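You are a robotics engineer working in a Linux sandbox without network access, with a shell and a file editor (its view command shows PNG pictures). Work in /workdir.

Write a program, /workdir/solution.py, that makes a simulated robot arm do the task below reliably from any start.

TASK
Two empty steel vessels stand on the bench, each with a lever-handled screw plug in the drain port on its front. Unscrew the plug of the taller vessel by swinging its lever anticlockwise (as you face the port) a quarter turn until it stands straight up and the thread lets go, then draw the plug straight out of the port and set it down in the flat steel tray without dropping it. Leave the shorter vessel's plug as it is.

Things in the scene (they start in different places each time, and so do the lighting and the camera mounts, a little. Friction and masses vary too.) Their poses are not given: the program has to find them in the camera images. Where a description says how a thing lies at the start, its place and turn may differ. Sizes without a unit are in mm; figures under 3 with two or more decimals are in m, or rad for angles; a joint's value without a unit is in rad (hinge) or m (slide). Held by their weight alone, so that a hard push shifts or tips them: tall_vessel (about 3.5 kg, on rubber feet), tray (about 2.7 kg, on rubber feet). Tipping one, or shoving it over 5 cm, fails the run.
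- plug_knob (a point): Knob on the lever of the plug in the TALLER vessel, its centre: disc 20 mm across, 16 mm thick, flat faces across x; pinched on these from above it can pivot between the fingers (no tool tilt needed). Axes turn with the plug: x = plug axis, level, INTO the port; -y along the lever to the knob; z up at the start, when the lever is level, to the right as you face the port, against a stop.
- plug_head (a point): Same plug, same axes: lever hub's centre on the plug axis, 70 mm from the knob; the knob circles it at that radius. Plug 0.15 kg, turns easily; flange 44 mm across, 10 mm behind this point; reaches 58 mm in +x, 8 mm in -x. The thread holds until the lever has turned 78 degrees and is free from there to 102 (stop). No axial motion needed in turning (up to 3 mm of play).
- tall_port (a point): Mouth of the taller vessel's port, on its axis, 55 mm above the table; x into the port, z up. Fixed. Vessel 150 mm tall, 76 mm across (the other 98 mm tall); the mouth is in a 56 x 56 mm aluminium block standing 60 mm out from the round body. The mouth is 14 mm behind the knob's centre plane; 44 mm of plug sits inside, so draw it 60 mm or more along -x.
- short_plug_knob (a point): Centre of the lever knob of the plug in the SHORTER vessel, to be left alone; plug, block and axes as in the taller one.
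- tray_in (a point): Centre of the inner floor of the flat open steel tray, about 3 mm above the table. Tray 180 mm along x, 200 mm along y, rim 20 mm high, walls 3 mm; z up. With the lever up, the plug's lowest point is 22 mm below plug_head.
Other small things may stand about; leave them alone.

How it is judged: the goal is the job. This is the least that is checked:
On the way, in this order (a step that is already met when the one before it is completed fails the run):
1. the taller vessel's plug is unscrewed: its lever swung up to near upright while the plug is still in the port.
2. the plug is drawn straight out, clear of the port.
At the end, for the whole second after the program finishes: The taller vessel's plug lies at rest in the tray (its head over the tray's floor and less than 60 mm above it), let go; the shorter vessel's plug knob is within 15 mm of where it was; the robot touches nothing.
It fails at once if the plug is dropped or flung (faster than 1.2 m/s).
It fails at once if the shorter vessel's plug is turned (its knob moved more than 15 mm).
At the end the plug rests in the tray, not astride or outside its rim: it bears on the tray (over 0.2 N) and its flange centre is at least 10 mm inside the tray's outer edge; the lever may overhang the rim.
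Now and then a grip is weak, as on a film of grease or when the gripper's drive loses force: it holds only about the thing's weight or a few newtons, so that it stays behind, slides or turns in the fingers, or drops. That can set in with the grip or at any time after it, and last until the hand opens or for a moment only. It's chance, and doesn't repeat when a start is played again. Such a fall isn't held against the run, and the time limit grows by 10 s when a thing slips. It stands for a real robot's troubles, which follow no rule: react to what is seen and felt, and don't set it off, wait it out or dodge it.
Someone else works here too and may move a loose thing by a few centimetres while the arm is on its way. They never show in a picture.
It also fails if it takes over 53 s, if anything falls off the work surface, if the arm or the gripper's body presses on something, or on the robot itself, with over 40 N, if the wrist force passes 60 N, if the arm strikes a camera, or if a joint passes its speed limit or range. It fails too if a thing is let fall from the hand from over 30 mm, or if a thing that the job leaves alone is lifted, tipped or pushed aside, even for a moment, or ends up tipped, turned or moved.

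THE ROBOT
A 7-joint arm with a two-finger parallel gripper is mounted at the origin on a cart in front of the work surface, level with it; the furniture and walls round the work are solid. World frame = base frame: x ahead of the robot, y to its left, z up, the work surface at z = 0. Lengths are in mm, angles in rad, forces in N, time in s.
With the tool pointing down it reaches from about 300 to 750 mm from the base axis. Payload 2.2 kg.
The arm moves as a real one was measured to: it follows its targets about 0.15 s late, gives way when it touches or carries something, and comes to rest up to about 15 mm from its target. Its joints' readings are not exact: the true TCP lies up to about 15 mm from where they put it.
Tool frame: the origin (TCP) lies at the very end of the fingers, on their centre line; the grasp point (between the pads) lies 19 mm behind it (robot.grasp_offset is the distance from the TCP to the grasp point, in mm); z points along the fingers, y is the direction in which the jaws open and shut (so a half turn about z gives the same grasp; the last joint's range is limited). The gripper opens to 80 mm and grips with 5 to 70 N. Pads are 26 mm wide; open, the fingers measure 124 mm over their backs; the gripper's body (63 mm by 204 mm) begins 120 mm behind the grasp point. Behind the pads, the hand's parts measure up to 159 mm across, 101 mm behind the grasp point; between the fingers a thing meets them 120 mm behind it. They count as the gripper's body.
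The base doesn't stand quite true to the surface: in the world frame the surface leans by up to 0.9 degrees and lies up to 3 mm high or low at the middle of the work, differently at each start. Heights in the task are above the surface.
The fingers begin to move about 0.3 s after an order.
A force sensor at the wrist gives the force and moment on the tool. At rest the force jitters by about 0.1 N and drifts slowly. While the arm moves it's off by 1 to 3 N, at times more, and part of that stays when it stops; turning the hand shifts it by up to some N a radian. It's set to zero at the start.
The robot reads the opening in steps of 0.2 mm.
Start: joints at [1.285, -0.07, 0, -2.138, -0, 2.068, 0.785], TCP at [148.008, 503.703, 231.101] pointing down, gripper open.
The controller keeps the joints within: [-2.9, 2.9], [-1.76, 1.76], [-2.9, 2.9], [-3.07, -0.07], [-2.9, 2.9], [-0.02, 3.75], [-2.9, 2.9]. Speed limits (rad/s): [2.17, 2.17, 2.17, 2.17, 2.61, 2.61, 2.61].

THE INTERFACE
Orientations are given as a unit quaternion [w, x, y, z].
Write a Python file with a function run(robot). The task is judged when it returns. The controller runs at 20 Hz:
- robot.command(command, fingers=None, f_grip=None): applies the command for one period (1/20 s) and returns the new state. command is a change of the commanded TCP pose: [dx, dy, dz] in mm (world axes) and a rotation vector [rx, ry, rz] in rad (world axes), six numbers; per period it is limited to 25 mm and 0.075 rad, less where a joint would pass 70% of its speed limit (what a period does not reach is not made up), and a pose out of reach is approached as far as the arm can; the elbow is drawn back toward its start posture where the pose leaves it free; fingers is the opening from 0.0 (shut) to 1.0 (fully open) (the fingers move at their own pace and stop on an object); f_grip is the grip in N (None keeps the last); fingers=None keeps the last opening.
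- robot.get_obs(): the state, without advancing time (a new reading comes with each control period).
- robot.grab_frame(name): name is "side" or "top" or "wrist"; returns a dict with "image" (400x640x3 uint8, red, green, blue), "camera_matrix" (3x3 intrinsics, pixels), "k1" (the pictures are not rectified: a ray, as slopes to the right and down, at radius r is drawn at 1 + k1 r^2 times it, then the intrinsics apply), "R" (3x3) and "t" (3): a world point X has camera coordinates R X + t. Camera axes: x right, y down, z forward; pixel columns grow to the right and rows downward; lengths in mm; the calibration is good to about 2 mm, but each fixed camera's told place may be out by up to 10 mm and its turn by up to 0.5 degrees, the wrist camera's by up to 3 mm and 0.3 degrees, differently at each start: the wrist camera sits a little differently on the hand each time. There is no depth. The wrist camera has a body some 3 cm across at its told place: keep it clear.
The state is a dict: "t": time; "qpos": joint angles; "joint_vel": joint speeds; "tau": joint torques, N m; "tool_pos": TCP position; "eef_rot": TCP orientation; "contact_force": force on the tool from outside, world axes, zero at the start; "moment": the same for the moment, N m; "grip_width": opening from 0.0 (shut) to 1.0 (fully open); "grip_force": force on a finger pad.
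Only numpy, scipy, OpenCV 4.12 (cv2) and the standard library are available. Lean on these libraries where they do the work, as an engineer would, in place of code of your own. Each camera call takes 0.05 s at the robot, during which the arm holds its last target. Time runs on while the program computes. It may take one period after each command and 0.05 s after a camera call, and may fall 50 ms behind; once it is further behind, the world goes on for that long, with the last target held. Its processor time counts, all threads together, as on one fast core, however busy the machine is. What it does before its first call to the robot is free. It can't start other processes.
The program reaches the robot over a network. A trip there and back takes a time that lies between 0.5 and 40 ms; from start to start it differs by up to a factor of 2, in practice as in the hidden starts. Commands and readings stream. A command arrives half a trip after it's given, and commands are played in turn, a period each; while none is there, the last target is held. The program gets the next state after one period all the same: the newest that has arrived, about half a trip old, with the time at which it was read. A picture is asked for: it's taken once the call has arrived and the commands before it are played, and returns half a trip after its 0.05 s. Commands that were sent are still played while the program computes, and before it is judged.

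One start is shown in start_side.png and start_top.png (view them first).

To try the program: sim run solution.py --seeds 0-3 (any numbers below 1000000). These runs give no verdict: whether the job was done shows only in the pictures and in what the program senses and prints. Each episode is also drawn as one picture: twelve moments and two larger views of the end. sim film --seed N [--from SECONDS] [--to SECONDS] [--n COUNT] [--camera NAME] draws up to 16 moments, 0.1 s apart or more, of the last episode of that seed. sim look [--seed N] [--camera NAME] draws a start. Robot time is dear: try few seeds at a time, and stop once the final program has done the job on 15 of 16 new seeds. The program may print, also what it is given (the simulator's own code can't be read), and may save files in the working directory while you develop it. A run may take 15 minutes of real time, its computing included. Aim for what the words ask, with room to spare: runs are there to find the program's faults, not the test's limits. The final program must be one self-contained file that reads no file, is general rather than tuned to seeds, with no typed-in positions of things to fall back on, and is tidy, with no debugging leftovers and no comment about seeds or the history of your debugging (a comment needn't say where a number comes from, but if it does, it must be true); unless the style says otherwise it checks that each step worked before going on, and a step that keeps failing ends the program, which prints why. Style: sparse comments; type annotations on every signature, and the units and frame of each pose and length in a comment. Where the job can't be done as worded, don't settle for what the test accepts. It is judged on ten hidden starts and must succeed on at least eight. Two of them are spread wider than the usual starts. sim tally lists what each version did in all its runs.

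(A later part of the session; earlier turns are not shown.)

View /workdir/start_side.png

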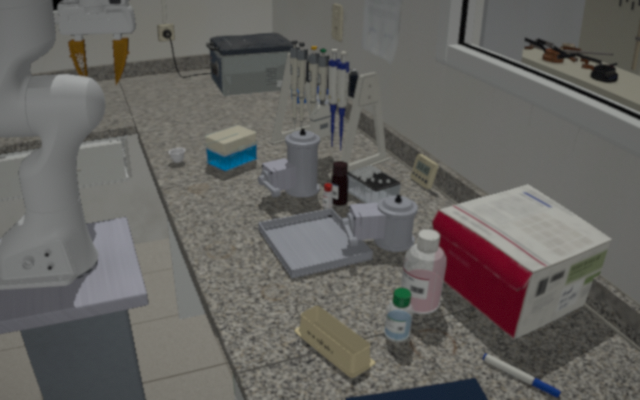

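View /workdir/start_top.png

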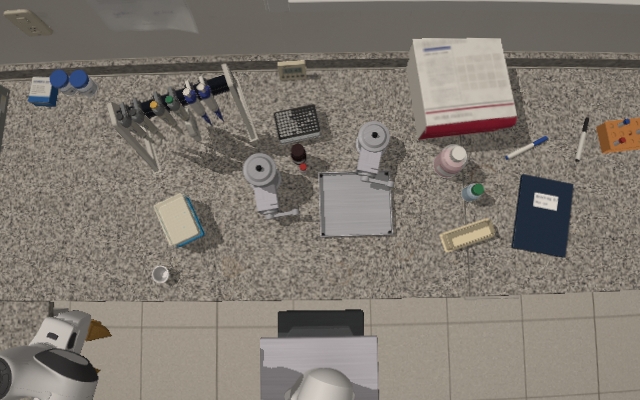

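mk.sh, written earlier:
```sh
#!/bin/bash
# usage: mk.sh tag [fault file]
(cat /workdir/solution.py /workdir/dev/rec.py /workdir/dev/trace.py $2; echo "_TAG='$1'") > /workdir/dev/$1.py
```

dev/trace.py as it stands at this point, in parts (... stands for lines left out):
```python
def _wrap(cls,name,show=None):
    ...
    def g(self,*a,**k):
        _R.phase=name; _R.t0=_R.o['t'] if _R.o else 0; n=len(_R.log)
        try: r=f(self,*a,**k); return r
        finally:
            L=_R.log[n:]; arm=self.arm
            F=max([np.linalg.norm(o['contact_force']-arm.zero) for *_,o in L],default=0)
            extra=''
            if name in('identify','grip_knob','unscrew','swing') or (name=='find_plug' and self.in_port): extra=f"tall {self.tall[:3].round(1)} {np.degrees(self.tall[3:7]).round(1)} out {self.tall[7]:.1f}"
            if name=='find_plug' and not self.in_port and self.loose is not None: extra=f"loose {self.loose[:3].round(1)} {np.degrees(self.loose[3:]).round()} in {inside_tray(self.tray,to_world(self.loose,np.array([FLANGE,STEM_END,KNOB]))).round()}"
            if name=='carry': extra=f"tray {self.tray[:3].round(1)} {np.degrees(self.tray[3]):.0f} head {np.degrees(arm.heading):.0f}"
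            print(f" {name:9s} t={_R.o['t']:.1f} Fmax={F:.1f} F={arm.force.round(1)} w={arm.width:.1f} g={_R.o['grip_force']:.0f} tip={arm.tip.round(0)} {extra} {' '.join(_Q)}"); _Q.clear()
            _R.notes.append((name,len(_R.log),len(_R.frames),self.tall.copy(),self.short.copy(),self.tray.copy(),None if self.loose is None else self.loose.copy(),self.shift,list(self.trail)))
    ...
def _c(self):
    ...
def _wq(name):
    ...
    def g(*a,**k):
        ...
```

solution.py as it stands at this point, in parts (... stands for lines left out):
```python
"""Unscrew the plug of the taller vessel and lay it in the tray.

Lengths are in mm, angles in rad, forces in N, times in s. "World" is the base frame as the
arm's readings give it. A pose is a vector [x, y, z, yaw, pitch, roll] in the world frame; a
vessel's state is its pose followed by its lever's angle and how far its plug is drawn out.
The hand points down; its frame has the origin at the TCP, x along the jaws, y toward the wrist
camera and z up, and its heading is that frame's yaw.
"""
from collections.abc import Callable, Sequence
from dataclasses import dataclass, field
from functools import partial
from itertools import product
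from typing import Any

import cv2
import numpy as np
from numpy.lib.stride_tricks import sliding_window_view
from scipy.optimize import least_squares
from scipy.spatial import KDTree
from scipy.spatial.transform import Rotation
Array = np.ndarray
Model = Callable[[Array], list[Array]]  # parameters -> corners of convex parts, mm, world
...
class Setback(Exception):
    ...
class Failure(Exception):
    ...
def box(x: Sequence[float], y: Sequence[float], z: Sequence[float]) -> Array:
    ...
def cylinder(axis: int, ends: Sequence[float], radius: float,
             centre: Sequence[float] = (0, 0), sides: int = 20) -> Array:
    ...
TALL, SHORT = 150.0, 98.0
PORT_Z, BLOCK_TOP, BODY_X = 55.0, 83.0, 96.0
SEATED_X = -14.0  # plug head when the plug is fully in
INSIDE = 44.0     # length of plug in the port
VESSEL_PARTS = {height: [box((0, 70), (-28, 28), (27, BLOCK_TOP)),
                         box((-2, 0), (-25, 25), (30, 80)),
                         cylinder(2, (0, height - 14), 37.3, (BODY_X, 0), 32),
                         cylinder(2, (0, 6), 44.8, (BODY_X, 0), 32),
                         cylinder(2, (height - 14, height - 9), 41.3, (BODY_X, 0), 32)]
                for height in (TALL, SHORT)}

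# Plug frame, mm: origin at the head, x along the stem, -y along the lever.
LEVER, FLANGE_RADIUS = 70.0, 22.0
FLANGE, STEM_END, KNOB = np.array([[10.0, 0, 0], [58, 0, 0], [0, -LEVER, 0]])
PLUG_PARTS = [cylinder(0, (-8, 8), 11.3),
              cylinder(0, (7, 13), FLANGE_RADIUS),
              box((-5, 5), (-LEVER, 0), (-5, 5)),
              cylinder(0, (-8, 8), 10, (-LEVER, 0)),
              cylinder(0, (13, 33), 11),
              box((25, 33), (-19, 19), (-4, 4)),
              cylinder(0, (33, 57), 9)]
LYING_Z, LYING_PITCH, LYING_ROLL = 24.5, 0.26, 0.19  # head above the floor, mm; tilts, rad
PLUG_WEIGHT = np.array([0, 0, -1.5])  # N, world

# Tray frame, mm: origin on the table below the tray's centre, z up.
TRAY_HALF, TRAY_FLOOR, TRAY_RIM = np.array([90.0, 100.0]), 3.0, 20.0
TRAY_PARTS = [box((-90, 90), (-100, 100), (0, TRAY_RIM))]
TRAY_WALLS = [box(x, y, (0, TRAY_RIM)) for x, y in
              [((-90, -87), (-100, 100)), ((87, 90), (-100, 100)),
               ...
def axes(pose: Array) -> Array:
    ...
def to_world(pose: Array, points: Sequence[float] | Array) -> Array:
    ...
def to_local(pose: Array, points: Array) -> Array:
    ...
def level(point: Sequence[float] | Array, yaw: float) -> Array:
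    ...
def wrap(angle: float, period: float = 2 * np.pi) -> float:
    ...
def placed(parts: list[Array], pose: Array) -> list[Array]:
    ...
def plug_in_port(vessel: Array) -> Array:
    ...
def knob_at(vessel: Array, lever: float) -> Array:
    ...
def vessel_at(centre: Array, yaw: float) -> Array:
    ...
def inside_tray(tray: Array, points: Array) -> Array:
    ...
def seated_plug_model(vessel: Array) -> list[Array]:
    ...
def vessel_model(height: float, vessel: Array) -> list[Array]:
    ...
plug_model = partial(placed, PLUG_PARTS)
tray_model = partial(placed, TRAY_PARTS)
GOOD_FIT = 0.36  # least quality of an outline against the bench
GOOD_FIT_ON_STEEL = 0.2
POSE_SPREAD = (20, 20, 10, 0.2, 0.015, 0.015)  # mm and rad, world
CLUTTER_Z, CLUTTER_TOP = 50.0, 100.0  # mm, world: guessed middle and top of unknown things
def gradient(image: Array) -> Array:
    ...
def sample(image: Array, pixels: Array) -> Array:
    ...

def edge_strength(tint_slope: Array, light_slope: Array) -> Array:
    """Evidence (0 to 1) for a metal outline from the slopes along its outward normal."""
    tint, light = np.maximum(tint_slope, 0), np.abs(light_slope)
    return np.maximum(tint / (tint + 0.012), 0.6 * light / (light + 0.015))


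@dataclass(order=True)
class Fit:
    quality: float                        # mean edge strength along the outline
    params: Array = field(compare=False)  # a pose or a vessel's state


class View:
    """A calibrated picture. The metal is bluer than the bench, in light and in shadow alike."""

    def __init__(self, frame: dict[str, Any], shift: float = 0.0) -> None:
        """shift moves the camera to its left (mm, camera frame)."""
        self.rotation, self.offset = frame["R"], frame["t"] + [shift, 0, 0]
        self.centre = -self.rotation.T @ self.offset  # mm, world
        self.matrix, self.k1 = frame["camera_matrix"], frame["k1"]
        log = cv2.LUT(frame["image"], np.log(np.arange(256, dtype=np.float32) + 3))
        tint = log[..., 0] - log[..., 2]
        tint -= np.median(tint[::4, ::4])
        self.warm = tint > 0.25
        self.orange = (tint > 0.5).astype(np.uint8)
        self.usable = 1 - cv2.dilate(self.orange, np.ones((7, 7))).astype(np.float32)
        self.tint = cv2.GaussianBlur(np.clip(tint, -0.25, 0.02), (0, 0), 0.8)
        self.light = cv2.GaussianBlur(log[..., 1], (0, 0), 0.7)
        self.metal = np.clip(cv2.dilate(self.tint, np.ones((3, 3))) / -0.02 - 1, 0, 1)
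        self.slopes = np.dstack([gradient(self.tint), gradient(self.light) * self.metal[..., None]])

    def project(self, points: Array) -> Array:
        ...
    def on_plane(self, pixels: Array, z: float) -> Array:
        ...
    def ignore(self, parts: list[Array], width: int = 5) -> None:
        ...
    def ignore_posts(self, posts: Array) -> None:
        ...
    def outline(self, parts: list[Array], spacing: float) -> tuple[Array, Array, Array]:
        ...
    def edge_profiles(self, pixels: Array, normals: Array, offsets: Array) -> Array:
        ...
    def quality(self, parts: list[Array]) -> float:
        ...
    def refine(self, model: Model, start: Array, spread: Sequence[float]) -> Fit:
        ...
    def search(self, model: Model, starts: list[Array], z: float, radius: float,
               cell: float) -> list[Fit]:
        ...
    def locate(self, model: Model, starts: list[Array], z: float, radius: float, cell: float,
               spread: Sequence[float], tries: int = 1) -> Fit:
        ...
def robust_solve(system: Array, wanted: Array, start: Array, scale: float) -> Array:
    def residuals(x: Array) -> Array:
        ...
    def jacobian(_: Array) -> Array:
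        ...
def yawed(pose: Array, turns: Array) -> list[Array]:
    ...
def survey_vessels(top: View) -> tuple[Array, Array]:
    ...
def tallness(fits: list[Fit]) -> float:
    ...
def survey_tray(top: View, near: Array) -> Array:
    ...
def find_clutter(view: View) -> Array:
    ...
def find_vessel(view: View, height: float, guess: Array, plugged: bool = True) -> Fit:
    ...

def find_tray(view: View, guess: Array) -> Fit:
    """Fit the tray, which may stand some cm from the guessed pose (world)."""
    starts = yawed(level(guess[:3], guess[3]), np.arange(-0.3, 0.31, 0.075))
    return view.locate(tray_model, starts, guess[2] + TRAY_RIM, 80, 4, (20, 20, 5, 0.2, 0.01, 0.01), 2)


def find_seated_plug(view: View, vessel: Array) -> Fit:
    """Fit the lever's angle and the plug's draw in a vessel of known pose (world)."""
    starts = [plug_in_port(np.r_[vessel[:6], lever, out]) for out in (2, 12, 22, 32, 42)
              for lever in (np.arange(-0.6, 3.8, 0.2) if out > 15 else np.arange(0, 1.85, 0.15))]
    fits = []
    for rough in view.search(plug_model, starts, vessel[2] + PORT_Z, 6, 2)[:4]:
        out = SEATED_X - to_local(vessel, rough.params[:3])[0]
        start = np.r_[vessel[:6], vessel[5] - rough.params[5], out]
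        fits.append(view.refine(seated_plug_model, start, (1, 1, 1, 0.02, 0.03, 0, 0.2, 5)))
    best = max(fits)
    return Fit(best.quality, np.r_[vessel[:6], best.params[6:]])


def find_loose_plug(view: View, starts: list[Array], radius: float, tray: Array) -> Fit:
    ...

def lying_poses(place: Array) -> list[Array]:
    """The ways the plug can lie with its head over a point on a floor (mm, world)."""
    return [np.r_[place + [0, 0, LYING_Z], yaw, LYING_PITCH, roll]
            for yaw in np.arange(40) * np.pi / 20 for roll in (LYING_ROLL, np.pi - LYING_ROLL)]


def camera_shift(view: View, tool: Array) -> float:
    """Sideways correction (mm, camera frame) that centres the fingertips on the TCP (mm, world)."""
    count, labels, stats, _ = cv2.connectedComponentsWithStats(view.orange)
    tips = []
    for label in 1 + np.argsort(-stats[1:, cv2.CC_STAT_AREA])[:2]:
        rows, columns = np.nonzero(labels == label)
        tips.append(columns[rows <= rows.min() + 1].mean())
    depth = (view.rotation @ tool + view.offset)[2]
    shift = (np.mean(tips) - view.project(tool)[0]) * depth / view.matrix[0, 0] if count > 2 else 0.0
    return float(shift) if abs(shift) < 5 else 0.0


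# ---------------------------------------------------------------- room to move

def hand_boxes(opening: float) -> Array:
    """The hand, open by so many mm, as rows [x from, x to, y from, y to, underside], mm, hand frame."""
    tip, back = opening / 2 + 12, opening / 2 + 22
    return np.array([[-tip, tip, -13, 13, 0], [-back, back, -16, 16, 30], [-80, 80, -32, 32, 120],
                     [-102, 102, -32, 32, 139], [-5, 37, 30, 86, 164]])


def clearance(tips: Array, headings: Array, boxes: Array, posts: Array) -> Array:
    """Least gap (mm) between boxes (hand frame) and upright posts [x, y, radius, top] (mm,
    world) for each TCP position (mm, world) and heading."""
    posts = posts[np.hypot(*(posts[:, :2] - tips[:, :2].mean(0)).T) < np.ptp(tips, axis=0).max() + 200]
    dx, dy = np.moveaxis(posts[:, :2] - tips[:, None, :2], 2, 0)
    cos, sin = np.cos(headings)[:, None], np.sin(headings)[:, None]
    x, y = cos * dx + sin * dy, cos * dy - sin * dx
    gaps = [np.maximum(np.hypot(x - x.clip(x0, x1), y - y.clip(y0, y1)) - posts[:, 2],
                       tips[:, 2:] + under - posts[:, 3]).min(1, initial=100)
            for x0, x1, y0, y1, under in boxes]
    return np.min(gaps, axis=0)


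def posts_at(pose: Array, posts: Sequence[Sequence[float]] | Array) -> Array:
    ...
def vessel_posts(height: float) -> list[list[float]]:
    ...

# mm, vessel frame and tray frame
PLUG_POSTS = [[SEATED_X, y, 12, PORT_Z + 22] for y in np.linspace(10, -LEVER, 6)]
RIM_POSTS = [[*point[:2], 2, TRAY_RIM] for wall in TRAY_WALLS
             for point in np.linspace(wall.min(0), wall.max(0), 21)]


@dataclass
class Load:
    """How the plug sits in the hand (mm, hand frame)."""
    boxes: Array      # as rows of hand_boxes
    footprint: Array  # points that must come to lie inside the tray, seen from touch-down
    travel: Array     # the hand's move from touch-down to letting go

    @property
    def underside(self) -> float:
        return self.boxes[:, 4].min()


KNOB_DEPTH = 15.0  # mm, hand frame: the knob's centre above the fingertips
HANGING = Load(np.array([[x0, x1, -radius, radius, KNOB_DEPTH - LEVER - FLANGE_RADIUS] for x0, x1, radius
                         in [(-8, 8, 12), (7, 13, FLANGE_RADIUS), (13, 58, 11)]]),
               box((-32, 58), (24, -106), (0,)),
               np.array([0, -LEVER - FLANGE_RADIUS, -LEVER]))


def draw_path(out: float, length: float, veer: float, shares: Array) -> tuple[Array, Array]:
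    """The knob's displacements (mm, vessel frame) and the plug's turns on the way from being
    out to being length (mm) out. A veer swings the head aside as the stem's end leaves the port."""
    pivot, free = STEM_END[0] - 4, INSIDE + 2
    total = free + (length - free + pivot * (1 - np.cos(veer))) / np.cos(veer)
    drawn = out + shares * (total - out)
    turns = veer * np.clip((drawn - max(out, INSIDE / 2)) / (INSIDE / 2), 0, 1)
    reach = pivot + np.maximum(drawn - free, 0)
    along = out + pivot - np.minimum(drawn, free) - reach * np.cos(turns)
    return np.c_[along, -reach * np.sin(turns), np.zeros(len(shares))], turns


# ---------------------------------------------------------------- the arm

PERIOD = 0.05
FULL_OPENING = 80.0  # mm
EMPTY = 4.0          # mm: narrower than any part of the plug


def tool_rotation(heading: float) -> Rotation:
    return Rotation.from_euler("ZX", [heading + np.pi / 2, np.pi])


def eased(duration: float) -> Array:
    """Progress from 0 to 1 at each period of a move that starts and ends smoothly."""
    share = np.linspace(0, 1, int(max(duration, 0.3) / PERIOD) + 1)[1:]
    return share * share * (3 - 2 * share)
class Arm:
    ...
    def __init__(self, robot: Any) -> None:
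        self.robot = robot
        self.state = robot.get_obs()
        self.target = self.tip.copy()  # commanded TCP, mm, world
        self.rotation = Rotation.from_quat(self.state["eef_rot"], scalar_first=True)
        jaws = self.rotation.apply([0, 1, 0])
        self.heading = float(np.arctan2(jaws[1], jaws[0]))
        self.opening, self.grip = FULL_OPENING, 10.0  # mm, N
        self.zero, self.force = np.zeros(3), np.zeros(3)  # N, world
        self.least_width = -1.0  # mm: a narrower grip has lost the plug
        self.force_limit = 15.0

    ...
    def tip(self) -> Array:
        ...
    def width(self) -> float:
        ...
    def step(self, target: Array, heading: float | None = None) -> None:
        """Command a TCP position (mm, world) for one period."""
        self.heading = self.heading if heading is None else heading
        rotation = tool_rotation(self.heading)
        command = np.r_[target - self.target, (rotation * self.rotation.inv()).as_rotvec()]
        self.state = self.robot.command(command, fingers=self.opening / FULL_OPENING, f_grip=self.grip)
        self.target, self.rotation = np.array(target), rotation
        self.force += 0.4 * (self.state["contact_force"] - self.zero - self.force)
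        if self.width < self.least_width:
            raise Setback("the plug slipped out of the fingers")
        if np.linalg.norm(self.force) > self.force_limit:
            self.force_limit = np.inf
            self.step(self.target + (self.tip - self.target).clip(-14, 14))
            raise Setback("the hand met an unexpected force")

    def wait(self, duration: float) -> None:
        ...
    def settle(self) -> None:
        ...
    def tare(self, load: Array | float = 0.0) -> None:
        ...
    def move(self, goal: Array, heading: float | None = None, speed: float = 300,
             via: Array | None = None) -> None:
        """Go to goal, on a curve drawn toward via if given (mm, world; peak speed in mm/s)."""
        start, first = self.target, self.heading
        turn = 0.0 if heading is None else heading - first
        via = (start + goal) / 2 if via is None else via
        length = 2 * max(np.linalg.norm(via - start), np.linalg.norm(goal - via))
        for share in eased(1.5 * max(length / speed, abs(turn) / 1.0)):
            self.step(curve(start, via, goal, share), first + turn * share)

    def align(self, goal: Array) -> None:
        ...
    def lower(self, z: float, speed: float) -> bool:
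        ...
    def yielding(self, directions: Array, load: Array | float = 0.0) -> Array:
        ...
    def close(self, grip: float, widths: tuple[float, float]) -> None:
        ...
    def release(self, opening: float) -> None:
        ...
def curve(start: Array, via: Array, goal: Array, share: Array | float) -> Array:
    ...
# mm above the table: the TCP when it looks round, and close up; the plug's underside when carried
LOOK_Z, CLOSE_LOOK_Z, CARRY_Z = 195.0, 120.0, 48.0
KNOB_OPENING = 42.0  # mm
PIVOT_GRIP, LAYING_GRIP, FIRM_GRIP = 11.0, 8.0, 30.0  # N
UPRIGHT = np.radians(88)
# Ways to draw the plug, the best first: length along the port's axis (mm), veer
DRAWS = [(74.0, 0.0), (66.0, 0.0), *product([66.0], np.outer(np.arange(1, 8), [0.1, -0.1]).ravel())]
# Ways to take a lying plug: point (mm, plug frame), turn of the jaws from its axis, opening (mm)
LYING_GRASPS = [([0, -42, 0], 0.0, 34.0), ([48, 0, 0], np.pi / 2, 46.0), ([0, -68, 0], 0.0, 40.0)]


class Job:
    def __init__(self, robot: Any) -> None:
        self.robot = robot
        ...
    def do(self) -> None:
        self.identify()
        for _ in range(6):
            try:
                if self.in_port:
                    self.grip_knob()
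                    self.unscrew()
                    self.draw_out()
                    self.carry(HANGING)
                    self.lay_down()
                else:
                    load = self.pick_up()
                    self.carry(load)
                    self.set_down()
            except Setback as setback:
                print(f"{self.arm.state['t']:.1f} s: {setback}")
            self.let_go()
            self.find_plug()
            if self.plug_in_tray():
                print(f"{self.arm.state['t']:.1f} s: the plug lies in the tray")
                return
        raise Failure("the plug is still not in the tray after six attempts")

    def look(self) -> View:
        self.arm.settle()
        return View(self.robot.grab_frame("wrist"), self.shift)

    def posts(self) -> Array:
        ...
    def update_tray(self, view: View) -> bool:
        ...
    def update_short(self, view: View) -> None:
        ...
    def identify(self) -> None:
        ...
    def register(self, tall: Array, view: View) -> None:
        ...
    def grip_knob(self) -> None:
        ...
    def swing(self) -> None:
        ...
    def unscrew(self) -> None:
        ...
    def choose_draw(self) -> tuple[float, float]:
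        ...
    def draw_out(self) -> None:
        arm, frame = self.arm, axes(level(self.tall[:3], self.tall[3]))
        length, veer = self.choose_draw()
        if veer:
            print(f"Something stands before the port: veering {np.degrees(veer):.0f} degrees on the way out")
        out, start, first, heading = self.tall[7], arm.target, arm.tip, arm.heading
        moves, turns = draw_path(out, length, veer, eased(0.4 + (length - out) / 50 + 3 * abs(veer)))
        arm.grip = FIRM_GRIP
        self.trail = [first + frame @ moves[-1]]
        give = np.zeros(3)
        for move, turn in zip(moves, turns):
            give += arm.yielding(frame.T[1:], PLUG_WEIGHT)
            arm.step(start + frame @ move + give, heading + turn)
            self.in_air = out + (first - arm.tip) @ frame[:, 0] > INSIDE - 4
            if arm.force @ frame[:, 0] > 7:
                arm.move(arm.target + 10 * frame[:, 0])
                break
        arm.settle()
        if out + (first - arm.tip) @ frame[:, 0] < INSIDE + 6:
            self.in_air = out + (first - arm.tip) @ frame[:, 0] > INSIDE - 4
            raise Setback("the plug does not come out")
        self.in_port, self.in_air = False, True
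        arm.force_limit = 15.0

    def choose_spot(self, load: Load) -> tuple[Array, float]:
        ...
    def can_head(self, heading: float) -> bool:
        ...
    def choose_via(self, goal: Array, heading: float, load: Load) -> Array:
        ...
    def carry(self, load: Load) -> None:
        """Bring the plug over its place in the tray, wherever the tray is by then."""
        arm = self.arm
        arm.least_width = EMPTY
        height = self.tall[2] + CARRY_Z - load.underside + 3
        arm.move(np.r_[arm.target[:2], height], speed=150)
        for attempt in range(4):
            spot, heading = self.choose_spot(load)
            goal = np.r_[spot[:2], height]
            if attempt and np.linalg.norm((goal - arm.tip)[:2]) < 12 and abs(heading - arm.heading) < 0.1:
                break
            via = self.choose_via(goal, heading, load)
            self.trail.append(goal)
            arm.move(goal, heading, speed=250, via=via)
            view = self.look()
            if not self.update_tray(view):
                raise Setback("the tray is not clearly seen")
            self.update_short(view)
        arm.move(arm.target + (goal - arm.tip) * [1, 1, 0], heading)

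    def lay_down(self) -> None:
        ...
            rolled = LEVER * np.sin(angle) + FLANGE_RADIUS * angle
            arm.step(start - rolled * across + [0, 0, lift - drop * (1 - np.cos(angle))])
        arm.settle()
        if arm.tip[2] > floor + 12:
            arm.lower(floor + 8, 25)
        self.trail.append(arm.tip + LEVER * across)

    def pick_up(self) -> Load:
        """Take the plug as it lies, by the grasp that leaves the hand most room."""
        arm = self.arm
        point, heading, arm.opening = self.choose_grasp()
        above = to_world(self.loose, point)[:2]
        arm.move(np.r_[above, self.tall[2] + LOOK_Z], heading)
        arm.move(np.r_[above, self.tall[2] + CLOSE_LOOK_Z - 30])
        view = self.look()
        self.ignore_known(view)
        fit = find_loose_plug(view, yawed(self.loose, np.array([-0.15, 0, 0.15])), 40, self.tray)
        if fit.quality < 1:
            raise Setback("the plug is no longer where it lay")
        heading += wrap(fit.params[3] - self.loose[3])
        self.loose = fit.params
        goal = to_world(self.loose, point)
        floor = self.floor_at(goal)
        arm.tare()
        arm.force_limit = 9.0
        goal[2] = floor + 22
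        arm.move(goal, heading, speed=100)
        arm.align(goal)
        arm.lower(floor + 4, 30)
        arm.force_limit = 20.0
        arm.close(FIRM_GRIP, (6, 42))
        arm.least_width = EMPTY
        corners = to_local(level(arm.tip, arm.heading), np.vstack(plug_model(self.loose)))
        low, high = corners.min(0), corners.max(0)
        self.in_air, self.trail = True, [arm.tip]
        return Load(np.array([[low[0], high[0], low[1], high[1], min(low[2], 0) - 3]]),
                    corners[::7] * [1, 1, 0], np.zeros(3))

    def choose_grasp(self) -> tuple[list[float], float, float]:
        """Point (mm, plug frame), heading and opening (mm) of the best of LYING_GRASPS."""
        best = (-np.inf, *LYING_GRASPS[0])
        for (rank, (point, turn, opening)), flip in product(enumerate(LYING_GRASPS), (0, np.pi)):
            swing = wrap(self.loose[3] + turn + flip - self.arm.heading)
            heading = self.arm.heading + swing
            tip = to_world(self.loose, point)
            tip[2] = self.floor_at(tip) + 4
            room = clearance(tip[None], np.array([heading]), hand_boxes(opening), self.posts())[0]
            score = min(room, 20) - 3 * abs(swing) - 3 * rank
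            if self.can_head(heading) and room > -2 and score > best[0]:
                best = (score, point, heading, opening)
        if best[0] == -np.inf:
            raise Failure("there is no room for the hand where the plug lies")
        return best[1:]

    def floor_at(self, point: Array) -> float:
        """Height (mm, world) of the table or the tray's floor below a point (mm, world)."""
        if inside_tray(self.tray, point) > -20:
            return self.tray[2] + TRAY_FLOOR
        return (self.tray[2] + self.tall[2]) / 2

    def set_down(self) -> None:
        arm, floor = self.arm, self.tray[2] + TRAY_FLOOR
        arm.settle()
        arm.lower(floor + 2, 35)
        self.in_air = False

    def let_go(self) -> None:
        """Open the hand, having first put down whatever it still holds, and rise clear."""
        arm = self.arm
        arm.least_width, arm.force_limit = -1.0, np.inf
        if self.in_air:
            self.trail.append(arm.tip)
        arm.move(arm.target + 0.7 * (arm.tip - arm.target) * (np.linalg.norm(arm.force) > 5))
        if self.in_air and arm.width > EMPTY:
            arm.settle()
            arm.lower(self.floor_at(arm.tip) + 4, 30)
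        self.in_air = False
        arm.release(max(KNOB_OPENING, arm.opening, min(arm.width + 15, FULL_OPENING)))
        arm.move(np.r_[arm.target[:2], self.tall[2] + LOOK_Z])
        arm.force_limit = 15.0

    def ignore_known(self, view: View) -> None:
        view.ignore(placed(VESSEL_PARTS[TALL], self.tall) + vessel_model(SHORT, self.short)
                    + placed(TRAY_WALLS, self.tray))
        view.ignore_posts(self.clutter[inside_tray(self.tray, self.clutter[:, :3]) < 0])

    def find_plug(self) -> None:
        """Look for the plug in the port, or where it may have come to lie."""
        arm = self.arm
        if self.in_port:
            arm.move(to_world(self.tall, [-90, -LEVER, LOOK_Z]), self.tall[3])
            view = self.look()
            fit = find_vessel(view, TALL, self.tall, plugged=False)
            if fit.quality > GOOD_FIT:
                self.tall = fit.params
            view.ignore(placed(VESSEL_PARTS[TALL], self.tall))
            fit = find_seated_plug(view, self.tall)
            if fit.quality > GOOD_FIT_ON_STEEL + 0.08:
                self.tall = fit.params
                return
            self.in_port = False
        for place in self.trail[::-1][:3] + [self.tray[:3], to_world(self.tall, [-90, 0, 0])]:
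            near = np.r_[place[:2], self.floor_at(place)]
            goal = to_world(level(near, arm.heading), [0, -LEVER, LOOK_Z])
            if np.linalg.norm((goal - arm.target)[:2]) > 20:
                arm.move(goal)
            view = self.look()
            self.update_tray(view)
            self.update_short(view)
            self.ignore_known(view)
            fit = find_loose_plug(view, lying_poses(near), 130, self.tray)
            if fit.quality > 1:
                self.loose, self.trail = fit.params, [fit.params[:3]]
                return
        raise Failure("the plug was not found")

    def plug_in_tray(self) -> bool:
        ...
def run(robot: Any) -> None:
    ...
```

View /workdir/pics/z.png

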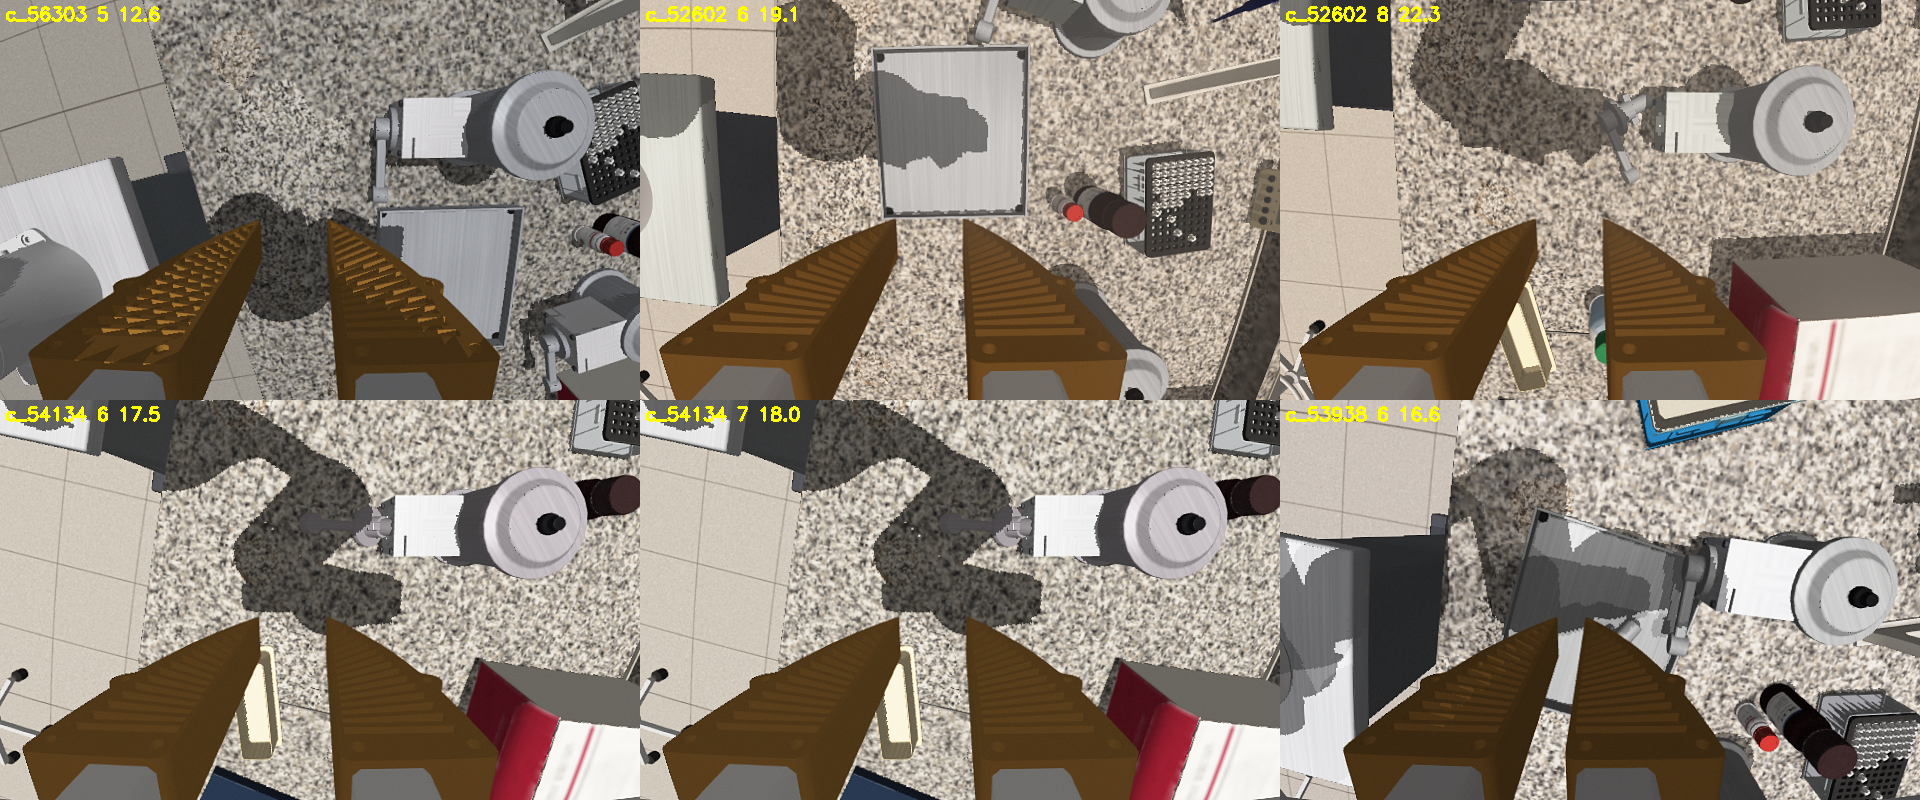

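```bash
cd /workdir; python3 - <<'E'
s=open('solution.py').read()
def rep(a,b,n=1):
    global s
    assert s.count(a)==n,(s.count(a),a)
    s=s.replace(a,b)
def between(a,b,new):
    global s
    i=s.index(a);j=s.index(b,i); s=s[:i]+new+s[j:]
rep("""camera and z up, and its heading is that frame's yaw.""","""camera and z up. Its heading is that frame's yaw, and its lean that frame's pitch.""")
rep("FLANGE, STEM_END, KNOB = np.array([[10.0, 0, 0], [58, 0, 0], [0, -LEVER, 0]])","STEM_END, KNOB = 58.0, np.array([0, -LEVER, 0])")
rep("STEM_END[0] - 4","STEM_END - 4")
between("PLUG_PARTS = [","PLUG_WEIGHT",'''PLUG_BODY = [cylinder(0, (-8, 8), 11.3),
             cylinder(0, (7, 13), FLANGE_RADIUS),
             cylinder(0, (13, 33), 11),
             box((25, 33), (-19, 19), (-4, 4)),
             cylinder(0, (33, STEM_END - 1), 9)]
PLUG_PARTS = PLUG_BODY + [box((-5, 5), (-LEVER, 0), (-5, 5)), cylinder(0, (-8, 8), 10, (-LEVER, 0))]
# At rest on a floor, on either side or stem up: the head's height (mm), pitch and roll
RESTING = [(24.5, 0.26, 0.19), (24.5, 0.26, np.pi - 0.19), (8.0, -np.pi / 2, 0.0)]
''')
between("def find_seated_plug","def camera_shift",'''def graded(fit: Fit, parts: list[Array], tray: Array) -> Fit:
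    """A plug's fit with its quality as a multiple of the least that will do, which is less
    where its parts (mm, world) are over the tray."""
    on_steel = np.mean(inside_tray(tray, np.vstack(parts)) > 0)
    return Fit(fit.quality / np.interp(on_steel, (0, 1), (GOOD_FIT, GOOD_FIT_ON_STEEL)), fit.params)


def find_seated_plug(view: View, vessel: Array, tray: Array) -> Fit:
    """Graded fit of the lever's angle and the plug's draw in a vessel of known pose (world)."""
    starts = [plug_in_port(np.r_[vessel[:6], lever, out]) for out in (2, 12, 22, 32, 42)
              for lever in (np.arange(-0.6, 3.8, 0.2) if out > 15 else np.arange(0, 1.85, 0.15))]
    fits = []
    for rough in view.search(plug_model, starts, vessel[2] + PORT_Z, 6, 2)[:4]:
        out = SEATED_X - to_local(vessel, rough.params[:3])[0]
        start = np.r_[vessel[:6], vessel[5] - rough.params[5], out]
        fits.append(view.refine(seated_plug_model, start, (1, 1, 1, 0.02, 0.05, 0, 0.2, 5)))
    best = max(fits)
    return graded(best, seated_plug_model(best.params), tray)


def find_loose_plug(view: View, starts: list[Array], radius: float, tray: Array) -> Fit:
    """Graded fit of the plug within radius (mm) of the starts (poses, world)."""
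    fits = [view.refine(plug_model, rough.params, (10, 10, 4, 0.2, 0.15, 0.15))
            for rough in view.search(plug_model, starts, starts[0][2] - 5, radius, 2.5)[:6]]
    return max(graded(fit, plug_model(fit.params), tray) for fit in fits)


def resting_poses(place: Array) -> list[Array]:
    """The ways the plug can rest with its head over a point on a floor (mm, world)."""
    return [np.r_[place + [0, 0, height], yaw, pitch, roll]
            for height, pitch, roll in RESTING for yaw in np.arange(40) * np.pi / 20]


''')
between("def hand_boxes","def clearance",'''def hand_boxes(opening: float, lean: float = 0.0) -> Array:
    """The hand, open by so many mm, as rows [x from, x to, y from, y to, underside] (mm, hand
    frame without the lean)."""
    tip, back = opening / 2 + 10, opening / 2 + 22
    boxes = np.array([[-tip, tip, -12, 12, 0], [-back, back, -15, 15, 30], [-back, back, -18, 18, 75],
                      [-80, 0, -32, 32, 120], [0, 80, -32, 32, 120], [-102, 0, -32, 32, 139],
                      [0, 102, -32, 32, 139], [-5, 37, 30, 86, 164]])
    drop = (boxes[:, :2] * np.sin(lean)).max(1)
    boxes[:, :2] += boxes[:, 4:] * np.sin(lean)
    boxes[:, 4] = boxes[:, 4] * np.cos(lean) - drop
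    return boxes


''')
rep('''def tool_rotation(heading: float) -> Rotation:
    return Rotation.from_euler("ZX", [heading + np.pi / 2, np.pi])
''','''def tool_rotation(heading: float, lean: float) -> Rotation:
    return Rotation.from_euler("ZX", [heading + np.pi / 2, np.pi + lean])
''')
rep("self.heading = float(np.arctan2(jaws[1], jaws[0]))","self.heading, self.lean = float(np.arctan2(jaws[1], jaws[0])), 0.0")
rep("tool_rotation(self.heading)","tool_rotation(self.heading, self.lean)")
rep('''             via: Array | None = None) -> None:''','''             via: Array | None = None, lean: float | None = None) -> None:''')
rep('''        for share in eased(1.5 * max(length / speed, abs(turn) / 1.0)):
''','''        leans = (self.lean, self.lean if lean is None else lean)
        for share in eased(1.5 * max(length / speed, abs(turn) / 1.2, np.ptp(leans) / 0.6)):
            self.lean = np.interp(share, (0, 1), leans)
''')
between("# Ways to take a lying plug","class Job",'''

@dataclass
class Grasp:
    """A way to take the loose plug from above."""
    point: tuple[float, float, float]  # mm, plug frame
    turn: float                        # heading, from the plug's yaw
    opening: float                     # mm
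    height: float                      # mm: the fingertips above the floor
    lean: float = 0.0
    skew: float = 0.0                  # more heading, which the plug follows as the fingers close


LYING_GRASPS = [Grasp((0, -42, 0), 0, 34, 4), Grasp((28, 0, 0), np.pi / 2, 56, 4),
                Grasp((48, 0, 0), np.pi / 2, 44, 4), Grasp((0, -70, 0), 0, 38, 3)]
STANDING_GRASPS = [*(Grasp((48, 0, 0), turn, 38, 44) for turn in np.arange(6) * np.pi / 6),
                   Grasp((0, -66, 0), 0, 40, 3)]


''')
rep("from dataclasses import dataclass, field","from dataclasses import dataclass, field, replace")
rep('''        arm.move(np.r_[arm.target[:2], height], speed=150)
''','''        arm.move(np.r_[arm.target[:2], height], speed=150)
        if arm.lean:
            arm.move(arm.target, lean=0.0)
''')
between("    def pick_up","    def floor_at",'''    def pick_up(self) -> Load:
        """Take the plug as it lies, by the grasp that leaves the hand most room."""
        arm, grasp = self.arm, self.choose_grasp()
        arm.opening = grasp.opening
        heading = arm.heading + wrap(self.loose[3] + grasp.turn + grasp.skew - arm.heading)
        above = to_world(self.loose, grasp.point)[:2]
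        arm.move(np.r_[above, self.tall[2] + LOOK_Z], heading, lean=grasp.lean)
        arm.move(np.r_[above, self.tall[2] + 100])
        view = self.look()
        self.ignore_known(view)
        fit = find_loose_plug(view, yawed(self.loose, np.array([-0.15, 0, 0.15])), 40, self.tray)
        goal = to_world(fit.params, grasp.point)
        if fit.quality < 0.8 or np.linalg.norm(goal[:2] - above) > 15:
            raise Setback("the plug is no longer where it lay")
        self.loose = fit.params
        lowest = self.grasp_tip(grasp)[2]
        arm.tare()
        arm.force_limit = 9.0
        goal[2] = lowest + 26
        arm.move(goal, speed=120)
        arm.align(goal)
        arm.lower(lowest, 35)
        arm.force_limit = 20.0
        arm.close(FIRM_GRIP, (6, 46))
        arm.least_width = EMPTY
        corners = np.vstack(plug_model(self.loose))
        held = to_local(level(arm.tip, heading - grasp.skew), corners)
        self.in_air, self.trail = True, [arm.tip]
        x, y, _ = to_local(self.tall, corners).T
        under_block = x[np.abs(y) < 45].max(initial=-np.inf) + 15
        if 0 < under_block < 80:
            arm.move(arm.target + axes(self.tall) @ [-under_block, 0, 9], speed=80)
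        low, high = held.min(0), held.max(0)
        return Load(np.array([[low[0], high[0], low[1], high[1], min(low[2], 0) - 3]]),
                    box((low[0], high[0]), (low[1], high[1]), (0,)), np.zeros(3))

    def grasp_tip(self, grasp: Grasp) -> Array:
        """Where the TCP must be (mm, world) for a grasp of the loose plug."""
        point = to_world(self.loose, grasp.point)
        return np.r_[point[:2], self.floor_at(point) + grasp.height + abs(grasp.lean) * grasp.opening / 2]

    def choose_grasp(self) -> Grasp:
        """The plainest grasp that leaves the hand room."""
        standing = axes(self.loose)[2, 0] > 0.7
        vessels = np.vstack([posts_at(self.tall, vessel_posts(TALL)),
                             posts_at(self.short, vessel_posts(SHORT) + PLUG_POSTS)])
        others = np.vstack([posts_at(self.tray, RIM_POSTS), self.clutter])
        others = others[np.hypot(*(others[:, :2] - self.loose[:2]).T) < 200]
        best, top_score = None, -np.inf
        for (rank, plain), flip, lean, skew in product(
                enumerate(STANDING_GRASPS if standing else LYING_GRASPS), (0, np.pi),
                (0, -0.25, 0.25), (0, -0.35, 0.35)):
            grasp = replace(plain, turn=plain.turn + flip, lean=lean, skew=skew,
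                            opening=plain.opening + 15 * abs(skew))
            swing = wrap(self.loose[3] + grasp.turn + skew - self.arm.heading)
            room = partial(clearance, self.grasp_tip(grasp)[None], np.array([self.arm.heading + swing]),
                           hand_boxes(grasp.opening, lean))
            gap = room(vessels)[0]
            score = (min(gap, 16) + min(room(others)[0], 8) - 1.5 * abs(swing) - 12 * abs(lean)
                     - 12 * abs(skew) - (2 * rank if plain.height < 10 else 0))
            if gap > 1 and score > top_score and self.can_head(self.arm.heading + swing):
                best, top_score = grasp, score
        if best is None:
            raise Failure("there is no room for the hand where the plug lies")
        return best

''')
rep('''        arm.settle()
        arm.lower(floor + 2, 35)
''','''        arm.move(np.r_[arm.target[:2], floor - load.underside + 18], speed=120)
        arm.settle()
        arm.lower(floor + 2, 30)
''')
rep("def set_down(self) -> None:","def set_down(self, load: Load) -> None:")
rep("self.set_down()","self.set_down(load)")
rep('''        arm.move(np.r_[arm.target[:2], self.tall[2] + LOOK_Z])
        arm.force_limit = 15.0
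''','''        arm.move(np.r_[arm.target[:2], self.tall[2] + LOOK_Z])
        if arm.lean:
            arm.move(arm.target, lean=0.0)
        arm.force_limit = 15.0
''')
between("    def find_plug","def run(",'''    def find_in_port(self) -> bool:
        """Look from an angle at the port, to tell the lever's height."""
        self.arm.move(to_world(self.tall, [-90, -LEVER, LOOK_Z]), self.tall[3])
        view = self.look()
        fit = find_vessel(view, TALL, self.tall, plugged=False)
        if fit.quality > GOOD_FIT:
            self.tall = fit.params
        self.update_tray(view)
        whole = view.usable.copy()
        view.ignore(placed(VESSEL_PARTS[TALL], self.tall))
        seated = find_seated_plug(view, self.tall, self.tray)
        if seated.quality < 1.4:
            self.ignore_known(view)
            loose = find_loose_plug(view, resting_poses(to_world(self.tall, [-70, 0, 0])), 100, self.tray)
            if seated.quality < max(loose.quality, 0.9):
                return False
        view.usable = whole
        self.tall = view.refine(partial(vessel_model, TALL), np.r_[self.tall[:6], seated.params[6:]],
                                POSE_SPREAD + (0.1, 3)).params
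        if self.tall[7] < 5:
            self.tall[6:] = self.tall[6] if self.tall[6] > 0.15 else 0, 0
        return True

    def find_plug(self) -> None:
        """Look for the plug in the port, then back along the way that it was carried."""
        arm = self.arm
        self.in_port = self.in_port and self.find_in_port()
        if self.in_port:
            return
        searched: list[Array] = []
        for place in self.trail[::-1] + [to_world(self.tall, [-70, 0, 0]), self.tray[:3]]:
            near = np.r_[place[:2], self.floor_at(place)]
            if any(np.linalg.norm(near - other) < 70 for other in searched):
                continue
            searched.append(near)
            goal = to_world(level(near, arm.heading), [0, -LEVER, LOOK_Z])
            if np.linalg.norm((goal - arm.target)[:2]) > 25:
                arm.move(goal)
            view = self.look()
            self.update_tray(view)
            self.update_short(view)
            self.ignore_known(view)
            fit = find_loose_plug(view, resting_poses(near), 130, self.tray)
            if fit.quality > 1:
                self.loose, self.trail = fit.params, [fit.params[:3]]
                return
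        raise Failure("the plug was not found")

    def plug_in_tray(self) -> bool:
        return not self.in_port and inside_tray(self.tray, np.vstack(placed(PLUG_BODY, self.loose))).min() > 1


''')
rep('''            self.trail.append(goal)
            arm.move(goal, heading, speed=250, via=via)
''','''            self.trail.append(curve(arm.target, via, goal, 0.5))
            arm.move(goal, heading, speed=250, via=via)
''')
open('solution.py','w').write(s)
E
sed -i 's/to_world(self.loose,np.array(\[FLANGE,STEM_END,KNOB\]))/to_world(self.loose,np.array([[10,0,0],[58,0,0],KNOB]))/' dev/trace.py
cat >> dev/trace.py <<'E'
_cg=Job.choose_grasp
def _g(self):
    r=_cg(self); _Q.append(str(r)); return r
Job.choose_grasp=_g
E
python3 -c "
from solution import *
print(tool_rotation(0,.25).as_matrix().round(2), Rotation.from_euler('Y',.25).as_matrix().round(2))"
(cat dev/fault.py; cat <<'E'
_PLAN={52602:('carry',0.4),54134:('draw_out',0.5),54827:('draw_out',1.7)}
_cd2=Job.choose_draw
def _c2(self):
    key=int(abs(_R.frames[0][2]['t'][1]*100)%100000)
    if key==56303 and not _S.get('did'): _S['did']=1; return 30.,0.
    return _cd2(self)
Job.choose_draw=_c2
E
) > dev/f1.py; dev/mk.sh d dev/f1.py; sim run dev/d.py --seeds 0,1,2,3
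```

```text
[[ 0.    0.97 -0.25]
 [ 1.   -0.    0.  ]
 [ 0.   -0.25 -0.97]] [[ 0.97  0.    0.25]
 [ 0.    1.    0.  ]
 [-0.25  0.    0.97]]
seed 0: ran (34.97 s, 3.04 s of it while the program computed)
  peaks (forces smoothed over 0.04 s; joint_speed as a share of its limit): {'wrist_N': 6.09, 'joint_speed': 0.47}
  printed:
     identify  t=3.1 Fmax=4.0 F=[ 0.1  0.1 -0.2] w=42.0 g=0 tip=[449.  55. 196.] tall [507.2 112.6  14.1] [-11.   -2.    0.1   0. ] out 0.0 vess:0.59 vess:0.46
     grip_knob t=7.8 Fmax=3.4 F=[-0.1  0.1  0.3] w=14.6 g=11 tip=[478.  49.  51.] tall [507.1 113.7  11.9] [-10.8  -1.7   0.3   0. ] out 0.0 vess:0.59
     swing     t=11.1 Fmax=6.2 F=[-0.3 -2.5 -0.2] w=14.3 g=11 tip=[490. 113. 127.] tall [507.1 113.7  11.9] [-10.8  -1.7   0.3  86.5] out 0.0 
     unscrew   t=11.4 Fmax=6.2 F=[-0.9 -2.4  0.4] w=14.3 g=11 tip=[491. 116. 127.] tall [507.1 113.7  11.9] [-10.8  -1.7   0.3  85.4] out 0.0 
     draw_out  t=12.8 Fmax=3.8 F=[ 0.1 -0.1 -0.8] w=13.6 g=30 tip=[466. 120. 127.]  
    12.8 s: the plug does not come out
     let_go    t=14.1 Fmax=3.2 F=[-1.2  0.6 -1.2] w=42.0 g=0 tip=[470. 122. 159.]  
     find_plug t=16.6 Fmax=4.6 F=[0.  0.  0.1] w=42.0 g=0 tip=[447.  55. 205.] loose [453.3 121.2  16.1] [262. -90.   0.] in [ -96.  -96. -114.] vess:0.56 tray:0.65 seat:0.66 loos:1.91 tray:0.67 loos:1.94
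     pick_up   t=22.9 Fmax=4.0 F=[ 0.2  0.4 -0.4] w=15.0 g=31 tip=[458. 126.  51.]  Grasp(point=(48, 0, 0), turn=np.float64(2.6179938779914944), opening=38, height=44, lean=0, skew=0) loos:1.77
     carry     t=28.6 Fmax=3.9 F=[-0.  -0.4 -1.4] w=15.0 g=31 tip=[578. -97. 108.] tray [551.  -96.1   9.6] -10 head 63 tray:0.68 tray:0.69
     set_down  t=30.5 Fmax=10.3 F=[-0.4 -0.3  3.5] w=15.0 g=31 tip=[574. -94.  53.]  
     let_go    t=32.1 Fmax=5.0 F=[-0.4  0.3  1.1] w=42.0 g=0 tip=[586. -91. 192.]  
     find_plug t=33.0 Fmax=3.4 F=[-0.1 -0.3  0.2] w=42.0 g=0 tip=[ 645. -121.  204.] loose [579.4 -98.6  20.1] [305. -90.  -0.] in [61. 61. 57.] tray:0.67 loos:1.28
    33.0 s: the plug lies in the tray
    saved d_56303
seed 1: ran (41.64 s, 2.85 s of it while the program computed)
  peaks (forces smoothed over 0.04 s; joint_speed as a share of its limit): {'wrist_N': 4.6, 'joint_speed': 0.51}
  printed:
     identify  t=4.0 Fmax=5.0 F=[ 0.1  0.7 -0.5] w=42.0 g=0 tip=[ 521. -186.  193.] tall [ 569.5 -130.9    8.9] [ 5.1 -1.  -0.9  0. ] out 0.0 vess:0.65 vess:0.45
     grip_knob t=9.1 Fmax=3.5 F=[-0.4 -0.1  0.1] w=14.4 g=11 tip=[ 563. -201.   47.] tall [ 570.  -130.2    7.6] [ 5.3 -0.6 -0.5  0. ] out 0.0 vess:0.62
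     swing     t=12.4 Fmax=4.8 F=[-0.4 -2.9  1.8] w=14.3 g=11 tip=[ 558. -135.  121.] tall [ 570.  -130.2    7.6] [ 5.3 -0.6 -0.5 86.5] out 0.0 
     unscrew   t=12.7 Fmax=4.8 F=[-0.5 -2.3  2. ] w=14.3 g=11 tip=[ 557. -132.  122.] tall [ 570.  -130.2    7.6] [ 5.3 -0.6 -0.5 86.9] out 0.0 
     draw_out  t=15.0 Fmax=3.3 F=[-0.   0.  -1.6] w=12.6 g=30 tip=[ 476. -134.  123.]  draw74,0.0
       FAULT carry 15.8 [ 478.95 -134.95  132.27]
     carry     t=17.2 Fmax=3.4 F=[ 0.  1. -1.] w=1.7 g=0 tip=[457. 105. 134.] tray [476.6 100.    8.9] 6 head 6 
    17.2 s: the plug slipped out of the fingers
     let_go    t=18.5 Fmax=3.1 F=[-0.7  0.2 -1.8] w=42.0 g=0 tip=[466. 128. 154.]  
     find_plug t=19.4 Fmax=4.3 F=[ 0.2 -0.1 -0.4] w=42.0 g=0 tip=[471.  39. 205.] loose [497.1  -1.   22.1] [ -2. -89.  -1.] in [ -4.  -5. -73.] tray:0.66 loos:1.41
     pick_up   t=24.6 Fmax=4.3 F=[ 0.3 -0.   0.1] w=0.5 g=1 tip=[498.   1.  48.]  Grasp(point=(48, 0, 0), turn=np.float64(0.0), opening=38, height=44, lean=0, skew=0) loos:1.00
    24.6 s: the fingers closed to 0.5 mm, not on the plug
     let_go    t=26.3 Fmax=4.7 F=[1.2 0.  0.3] w=42.0 g=0 tip=[511.   4. 186.]  
     find_plug t=27.2 Fmax=5.5 F=[ 0.3 -0.   0.1] w=42.0 g=0 tip=[499. -69. 203.] loose [491.4 -66.9  27.5] [345.  14. 180.] in [-71. -88.  -3.] tray:0.62 loos:1.79
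     pick_up   t=32.6 Fmax=5.9 F=[ 0.2  0.2 -0.5] w=6.1 g=30 tip=[503. -24.   7.]  Grasp(point=(0, -42, 0), turn=0, opening=34, height=4, lean=0, skew=0) loos:1.83
     carry     t=35.0 Fmax=4.0 F=[ 0.3 -0.1 -1.3] w=6.1 g=30 tip=[473. 117.  60.] tray [479.2 105.7   7.6] 7 head 7 tray:0.66
     set_down  t=36.9 Fmax=3.0 F=[-0.1  0.1 -1.1] w=6.1 g=30 tip=[467. 116.  10.]  
     let_go    t=38.8 Fmax=4.9 F=[0.7 0.4 1.8] w=42.0 g=0 tip=[480. 115. 189.]  
     find_plug t=40.0 Fmax=4.1 F=[ 0.1  0.2 -0. ] w=42.0 g=0 tip=[499. -21. 204.] loose [472.4  73.   34.8] [  4.  15. 168.] in [72. 42. 59.] tray:0.66 loos:1.78
    40.0 s: the plug lies in the tray
    saved d_52602
seed 2: ran (35.66 s, 2.65 s of it while the program computed)
  peaks (forces smoothed over 0.04 s; joint_speed as a share of its limit): {'wrist_N': 7.18, 'joint_speed': 0.37}; upsets: ['tray was moved 19 mm at 5.0 s']
  printed:
     identify  t=2.7 Fmax=3.5 F=[ 0.1 -0.2 -0. ] w=42.0 g=0 tip=[485. 230. 194.] tall [534.7 289.2  12.7] [-7.5 -2.4  0.4  0. ] out 0.0 vess:0.67 vess:0.48
     grip_knob t=7.5 Fmax=3.9 F=[-0.7 -0.1  0.6] w=14.6 g=11 tip=[507. 224.  49.] tall [534.2 290.   10.7] [-7.3 -2.1  0.7  0. ] out 0.0 vess:0.65
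     swing     t=10.8 Fmax=5.2 F=[-0.4 -1.9  0.5] w=14.4 g=11 tip=[514. 289. 124.] tall [534.2 290.   10.7] [-7.3 -2.1  0.7 86.8] out 0.0 
     unscrew   t=11.1 Fmax=5.2 F=[-0.8 -2.5  1.4] w=14.4 g=11 tip=[515. 292. 124.] tall [534.2 290.   10.7] [-7.3 -2.1  0.7 86.4] out 0.0 
    Something stands before the port: veering 17 degrees on the way out
       FAULT draw_out 12.8 [477.43 284.41 124.78]
     draw_out  t=14.1 Fmax=3.4 F=[ 0.1  0.2 -0.2] w=14.8 g=0 tip=[446. 275. 129.]  draw66,0.3
     carry     t=14.2 Fmax=0.6 F=[ 0.1  0.3 -0.3] w=1.7 g=0 tip=[446. 275. 129.] tray [561.5  43.7  12.7] -4 head 10 
    14.2 s: the plug slipped out of the fingers
     let_go    t=15.6 Fmax=3.9 F=[-0.8  0.4 -2.4] w=42.0 g=0 tip=[452. 280. 154.]  
     find_plug t=16.4 Fmax=7.2 F=[-0.1  0.3 -0. ] w=42.0 g=0 tip=[461. 210. 205.] loose [481.2 257.4  33. ] [30. 12. 11.] in [-119. -145.  -55.] tray:0.55 loos:1.69
     pick_up   t=22.5 Fmax=4.2 F=[ 0.5 -0.9 -0.5] w=8.7 g=30 tip=[498. 227.  14.]  Grasp(point=(0, -42, 0), turn=0, opening=34, height=4, lean=-0.25, skew=0) loos:1.77
     carry     t=28.8 Fmax=4.2 F=[ 0.3 -0.5 -1.5] w=8.7 g=30 tip=[566.  14.  74.] tray [579.1  37.2   6.5] -3 head -3 tray:0.69 tray:0.68
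     set_down  t=30.9 Fmax=8.8 F=[-1.4 -0.6  5.1] w=8.2 g=30 tip=[559.  15.  15.]  
     let_go    t=32.8 Fmax=7.2 F=[-0.3 -0.8  0.9] w=42.0 g=0 tip=[567.  20. 193.]  
     find_plug t=33.6 Fmax=6.7 F=[-0.2 -0.2  0.2] w=42.0 g=0 tip=[562. -50. 203.] loose [561.   41.3  33.6] [ 4. 16. 25.] in [82. 52. 43.] tray:0.68 loos:1.34
    33.6 s: the plug lies in the tray
    saved d_54827
seed 3: ran (51.1 s, 3.38 s of it while the program computed)
  peaks (forces smoothed over 0.04 s; joint_speed as a share of its limit): {'wrist_N': 11.01, 'joint_speed': 0.49}; upsets: ['tray was moved 25 mm at 2.1 s']
  printed:
     identify  t=4.0 Fmax=4.9 F=[-0.3  0.1 -0.3] w=42.0 g=0 tip=[ 490. -250.  193.] tall [ 518.4 -169.3    6.4] [15.2 -2.1 -0.6  0. ] out 0.0 vess:0.63 vess:0.44
     grip_knob t=9.4 Fmax=4.4 F=[-0.6  0.2  0.3] w=14.6 g=11 tip=[ 525. -240.   45.] tall [ 519.9 -168.3    5. ] [15.4 -2.  -0.7  0. ] out 0.0 vess:0.59
     swing     t=12.8 Fmax=4.4 F=[-0.1 -2.6  1.6] w=14.3 g=11 tip=[ 506. -176.  119.] tall [ 519.9 -168.3    5. ] [15.4 -2.  -0.7 86.5] out 0.0 
     unscrew   t=13.1 Fmax=4.4 F=[ 0.3 -1.9  1.1] w=14.3 g=11 tip=[ 505. -173.  119.] tall [ 519.9 -168.3    5. ] [15.4 -2.  -0.7 86.5] out 0.0 
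       FAULT draw_out 13.6 [ 504.12 -172.83  119.32]
     draw_out  t=14.9 Fmax=3.2 F=[-0.4 -0.1  0.2] w=10.0 g=0 tip=[ 436. -187.  121.]  draw74,0.0
    14.9 s: the plug slipped out of the fingers
     let_go    t=16.2 Fmax=4.0 F=[ 0.2 -0.7 -1.7] w=42.0 g=0 tip=[ 437. -190.  152.]  
     find_plug t=17.9 Fmax=4.5 F=[0.2 0.4 0.3] w=42.0 g=0 tip=[ 448. -260.  193.] loose [ 504.5 -174.2   13.9] [281. -97.   2.] in [-165. -159. -194.] vess:0.58 tray:0.12 seat:0.82 loos:1.32 tray:0.13 loos:1.27
     pick_up   t=25.7 Fmax=3.1 F=[ 0.3  0.4 -0. ] w=14.3 g=4 tip=[ 429. -189.    3.]  Grasp(point=(0, -66, 0), turn=0, opening=40, height=3, lean=0, skew=0) loos:1.50
     carry     t=25.8 Fmax=2.5 F=[-1.2  0.4  0.1] w=2.7 g=1 tip=[ 422. -191.    5.] tray [520.8  93.4   6.4] -11 head -79 
    25.8 s: the plug slipped out of the fingers
     let_go    t=27.7 Fmax=4.3 F=[ 0.4 -1.1  0.4] w=42.0 g=0 tip=[ 425. -194.  186.]  
     find_plug t=28.6 Fmax=3.9 F=[ 0.2  0.3 -0.4] w=42.0 g=0 tip=[ 356. -204.  202.] loose [ 506.4 -170.2   10.9] [288. -83.  -1.] in [-179. -185. -211.] tray:0.60 loos:1.30
     pick_up   t=34.7 Fmax=11.1 F=[ 7.9  4.1 -1.5] w=10.5 g=30 tip=[ 439. -194.    8.]  Grasp(point=(0, -66, 0), turn=0, opening=40, height=3, lean=0, skew=0) loos:1.50
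     carry     t=40.1 Fmax=11.6 F=[-0.4 -0.2 -2.2] w=10.7 g=30 tip=[470. 126.  57.] tray [511.9 122.    5.4] -11 head -101 tray:0.61
     set_down  t=41.9 Fmax=3.6 F=[-0.1 -0.1 -2.1] w=10.7 g=30 tip=[469. 129.   8.]  
     let_go    t=43.7 Fmax=3.6 F=[ 0.1 -0.1  1. ] w=42.0 g=0 tip=[484. 128. 187.]  
     find_plug t=49.4 Fmax=5.1 F=[-0.   0.3 -0.1] w=42.0 g=0 tip=[439. 132. 201.] loose [507.7 120.1  14.5] [261. -93.  -0.] in [86. 87. 16.] tray:0.63 loos:0.86 tray:0.59 loos:0.45 tray:0.62 loos:1.08
    49.4 s: the plug lies in the tray
    saved d_54134
seed 0 drawn, picture: /workdir/pics/film_32_0.png
seed 1 drawn, picture: /workdir/pics/film_32_1.png
seed 2 drawn, picture: /workdir/pics/film_32_2.png
seed 3 drawn, picture: /workdir/pics/film_32_3.png
4 run
```

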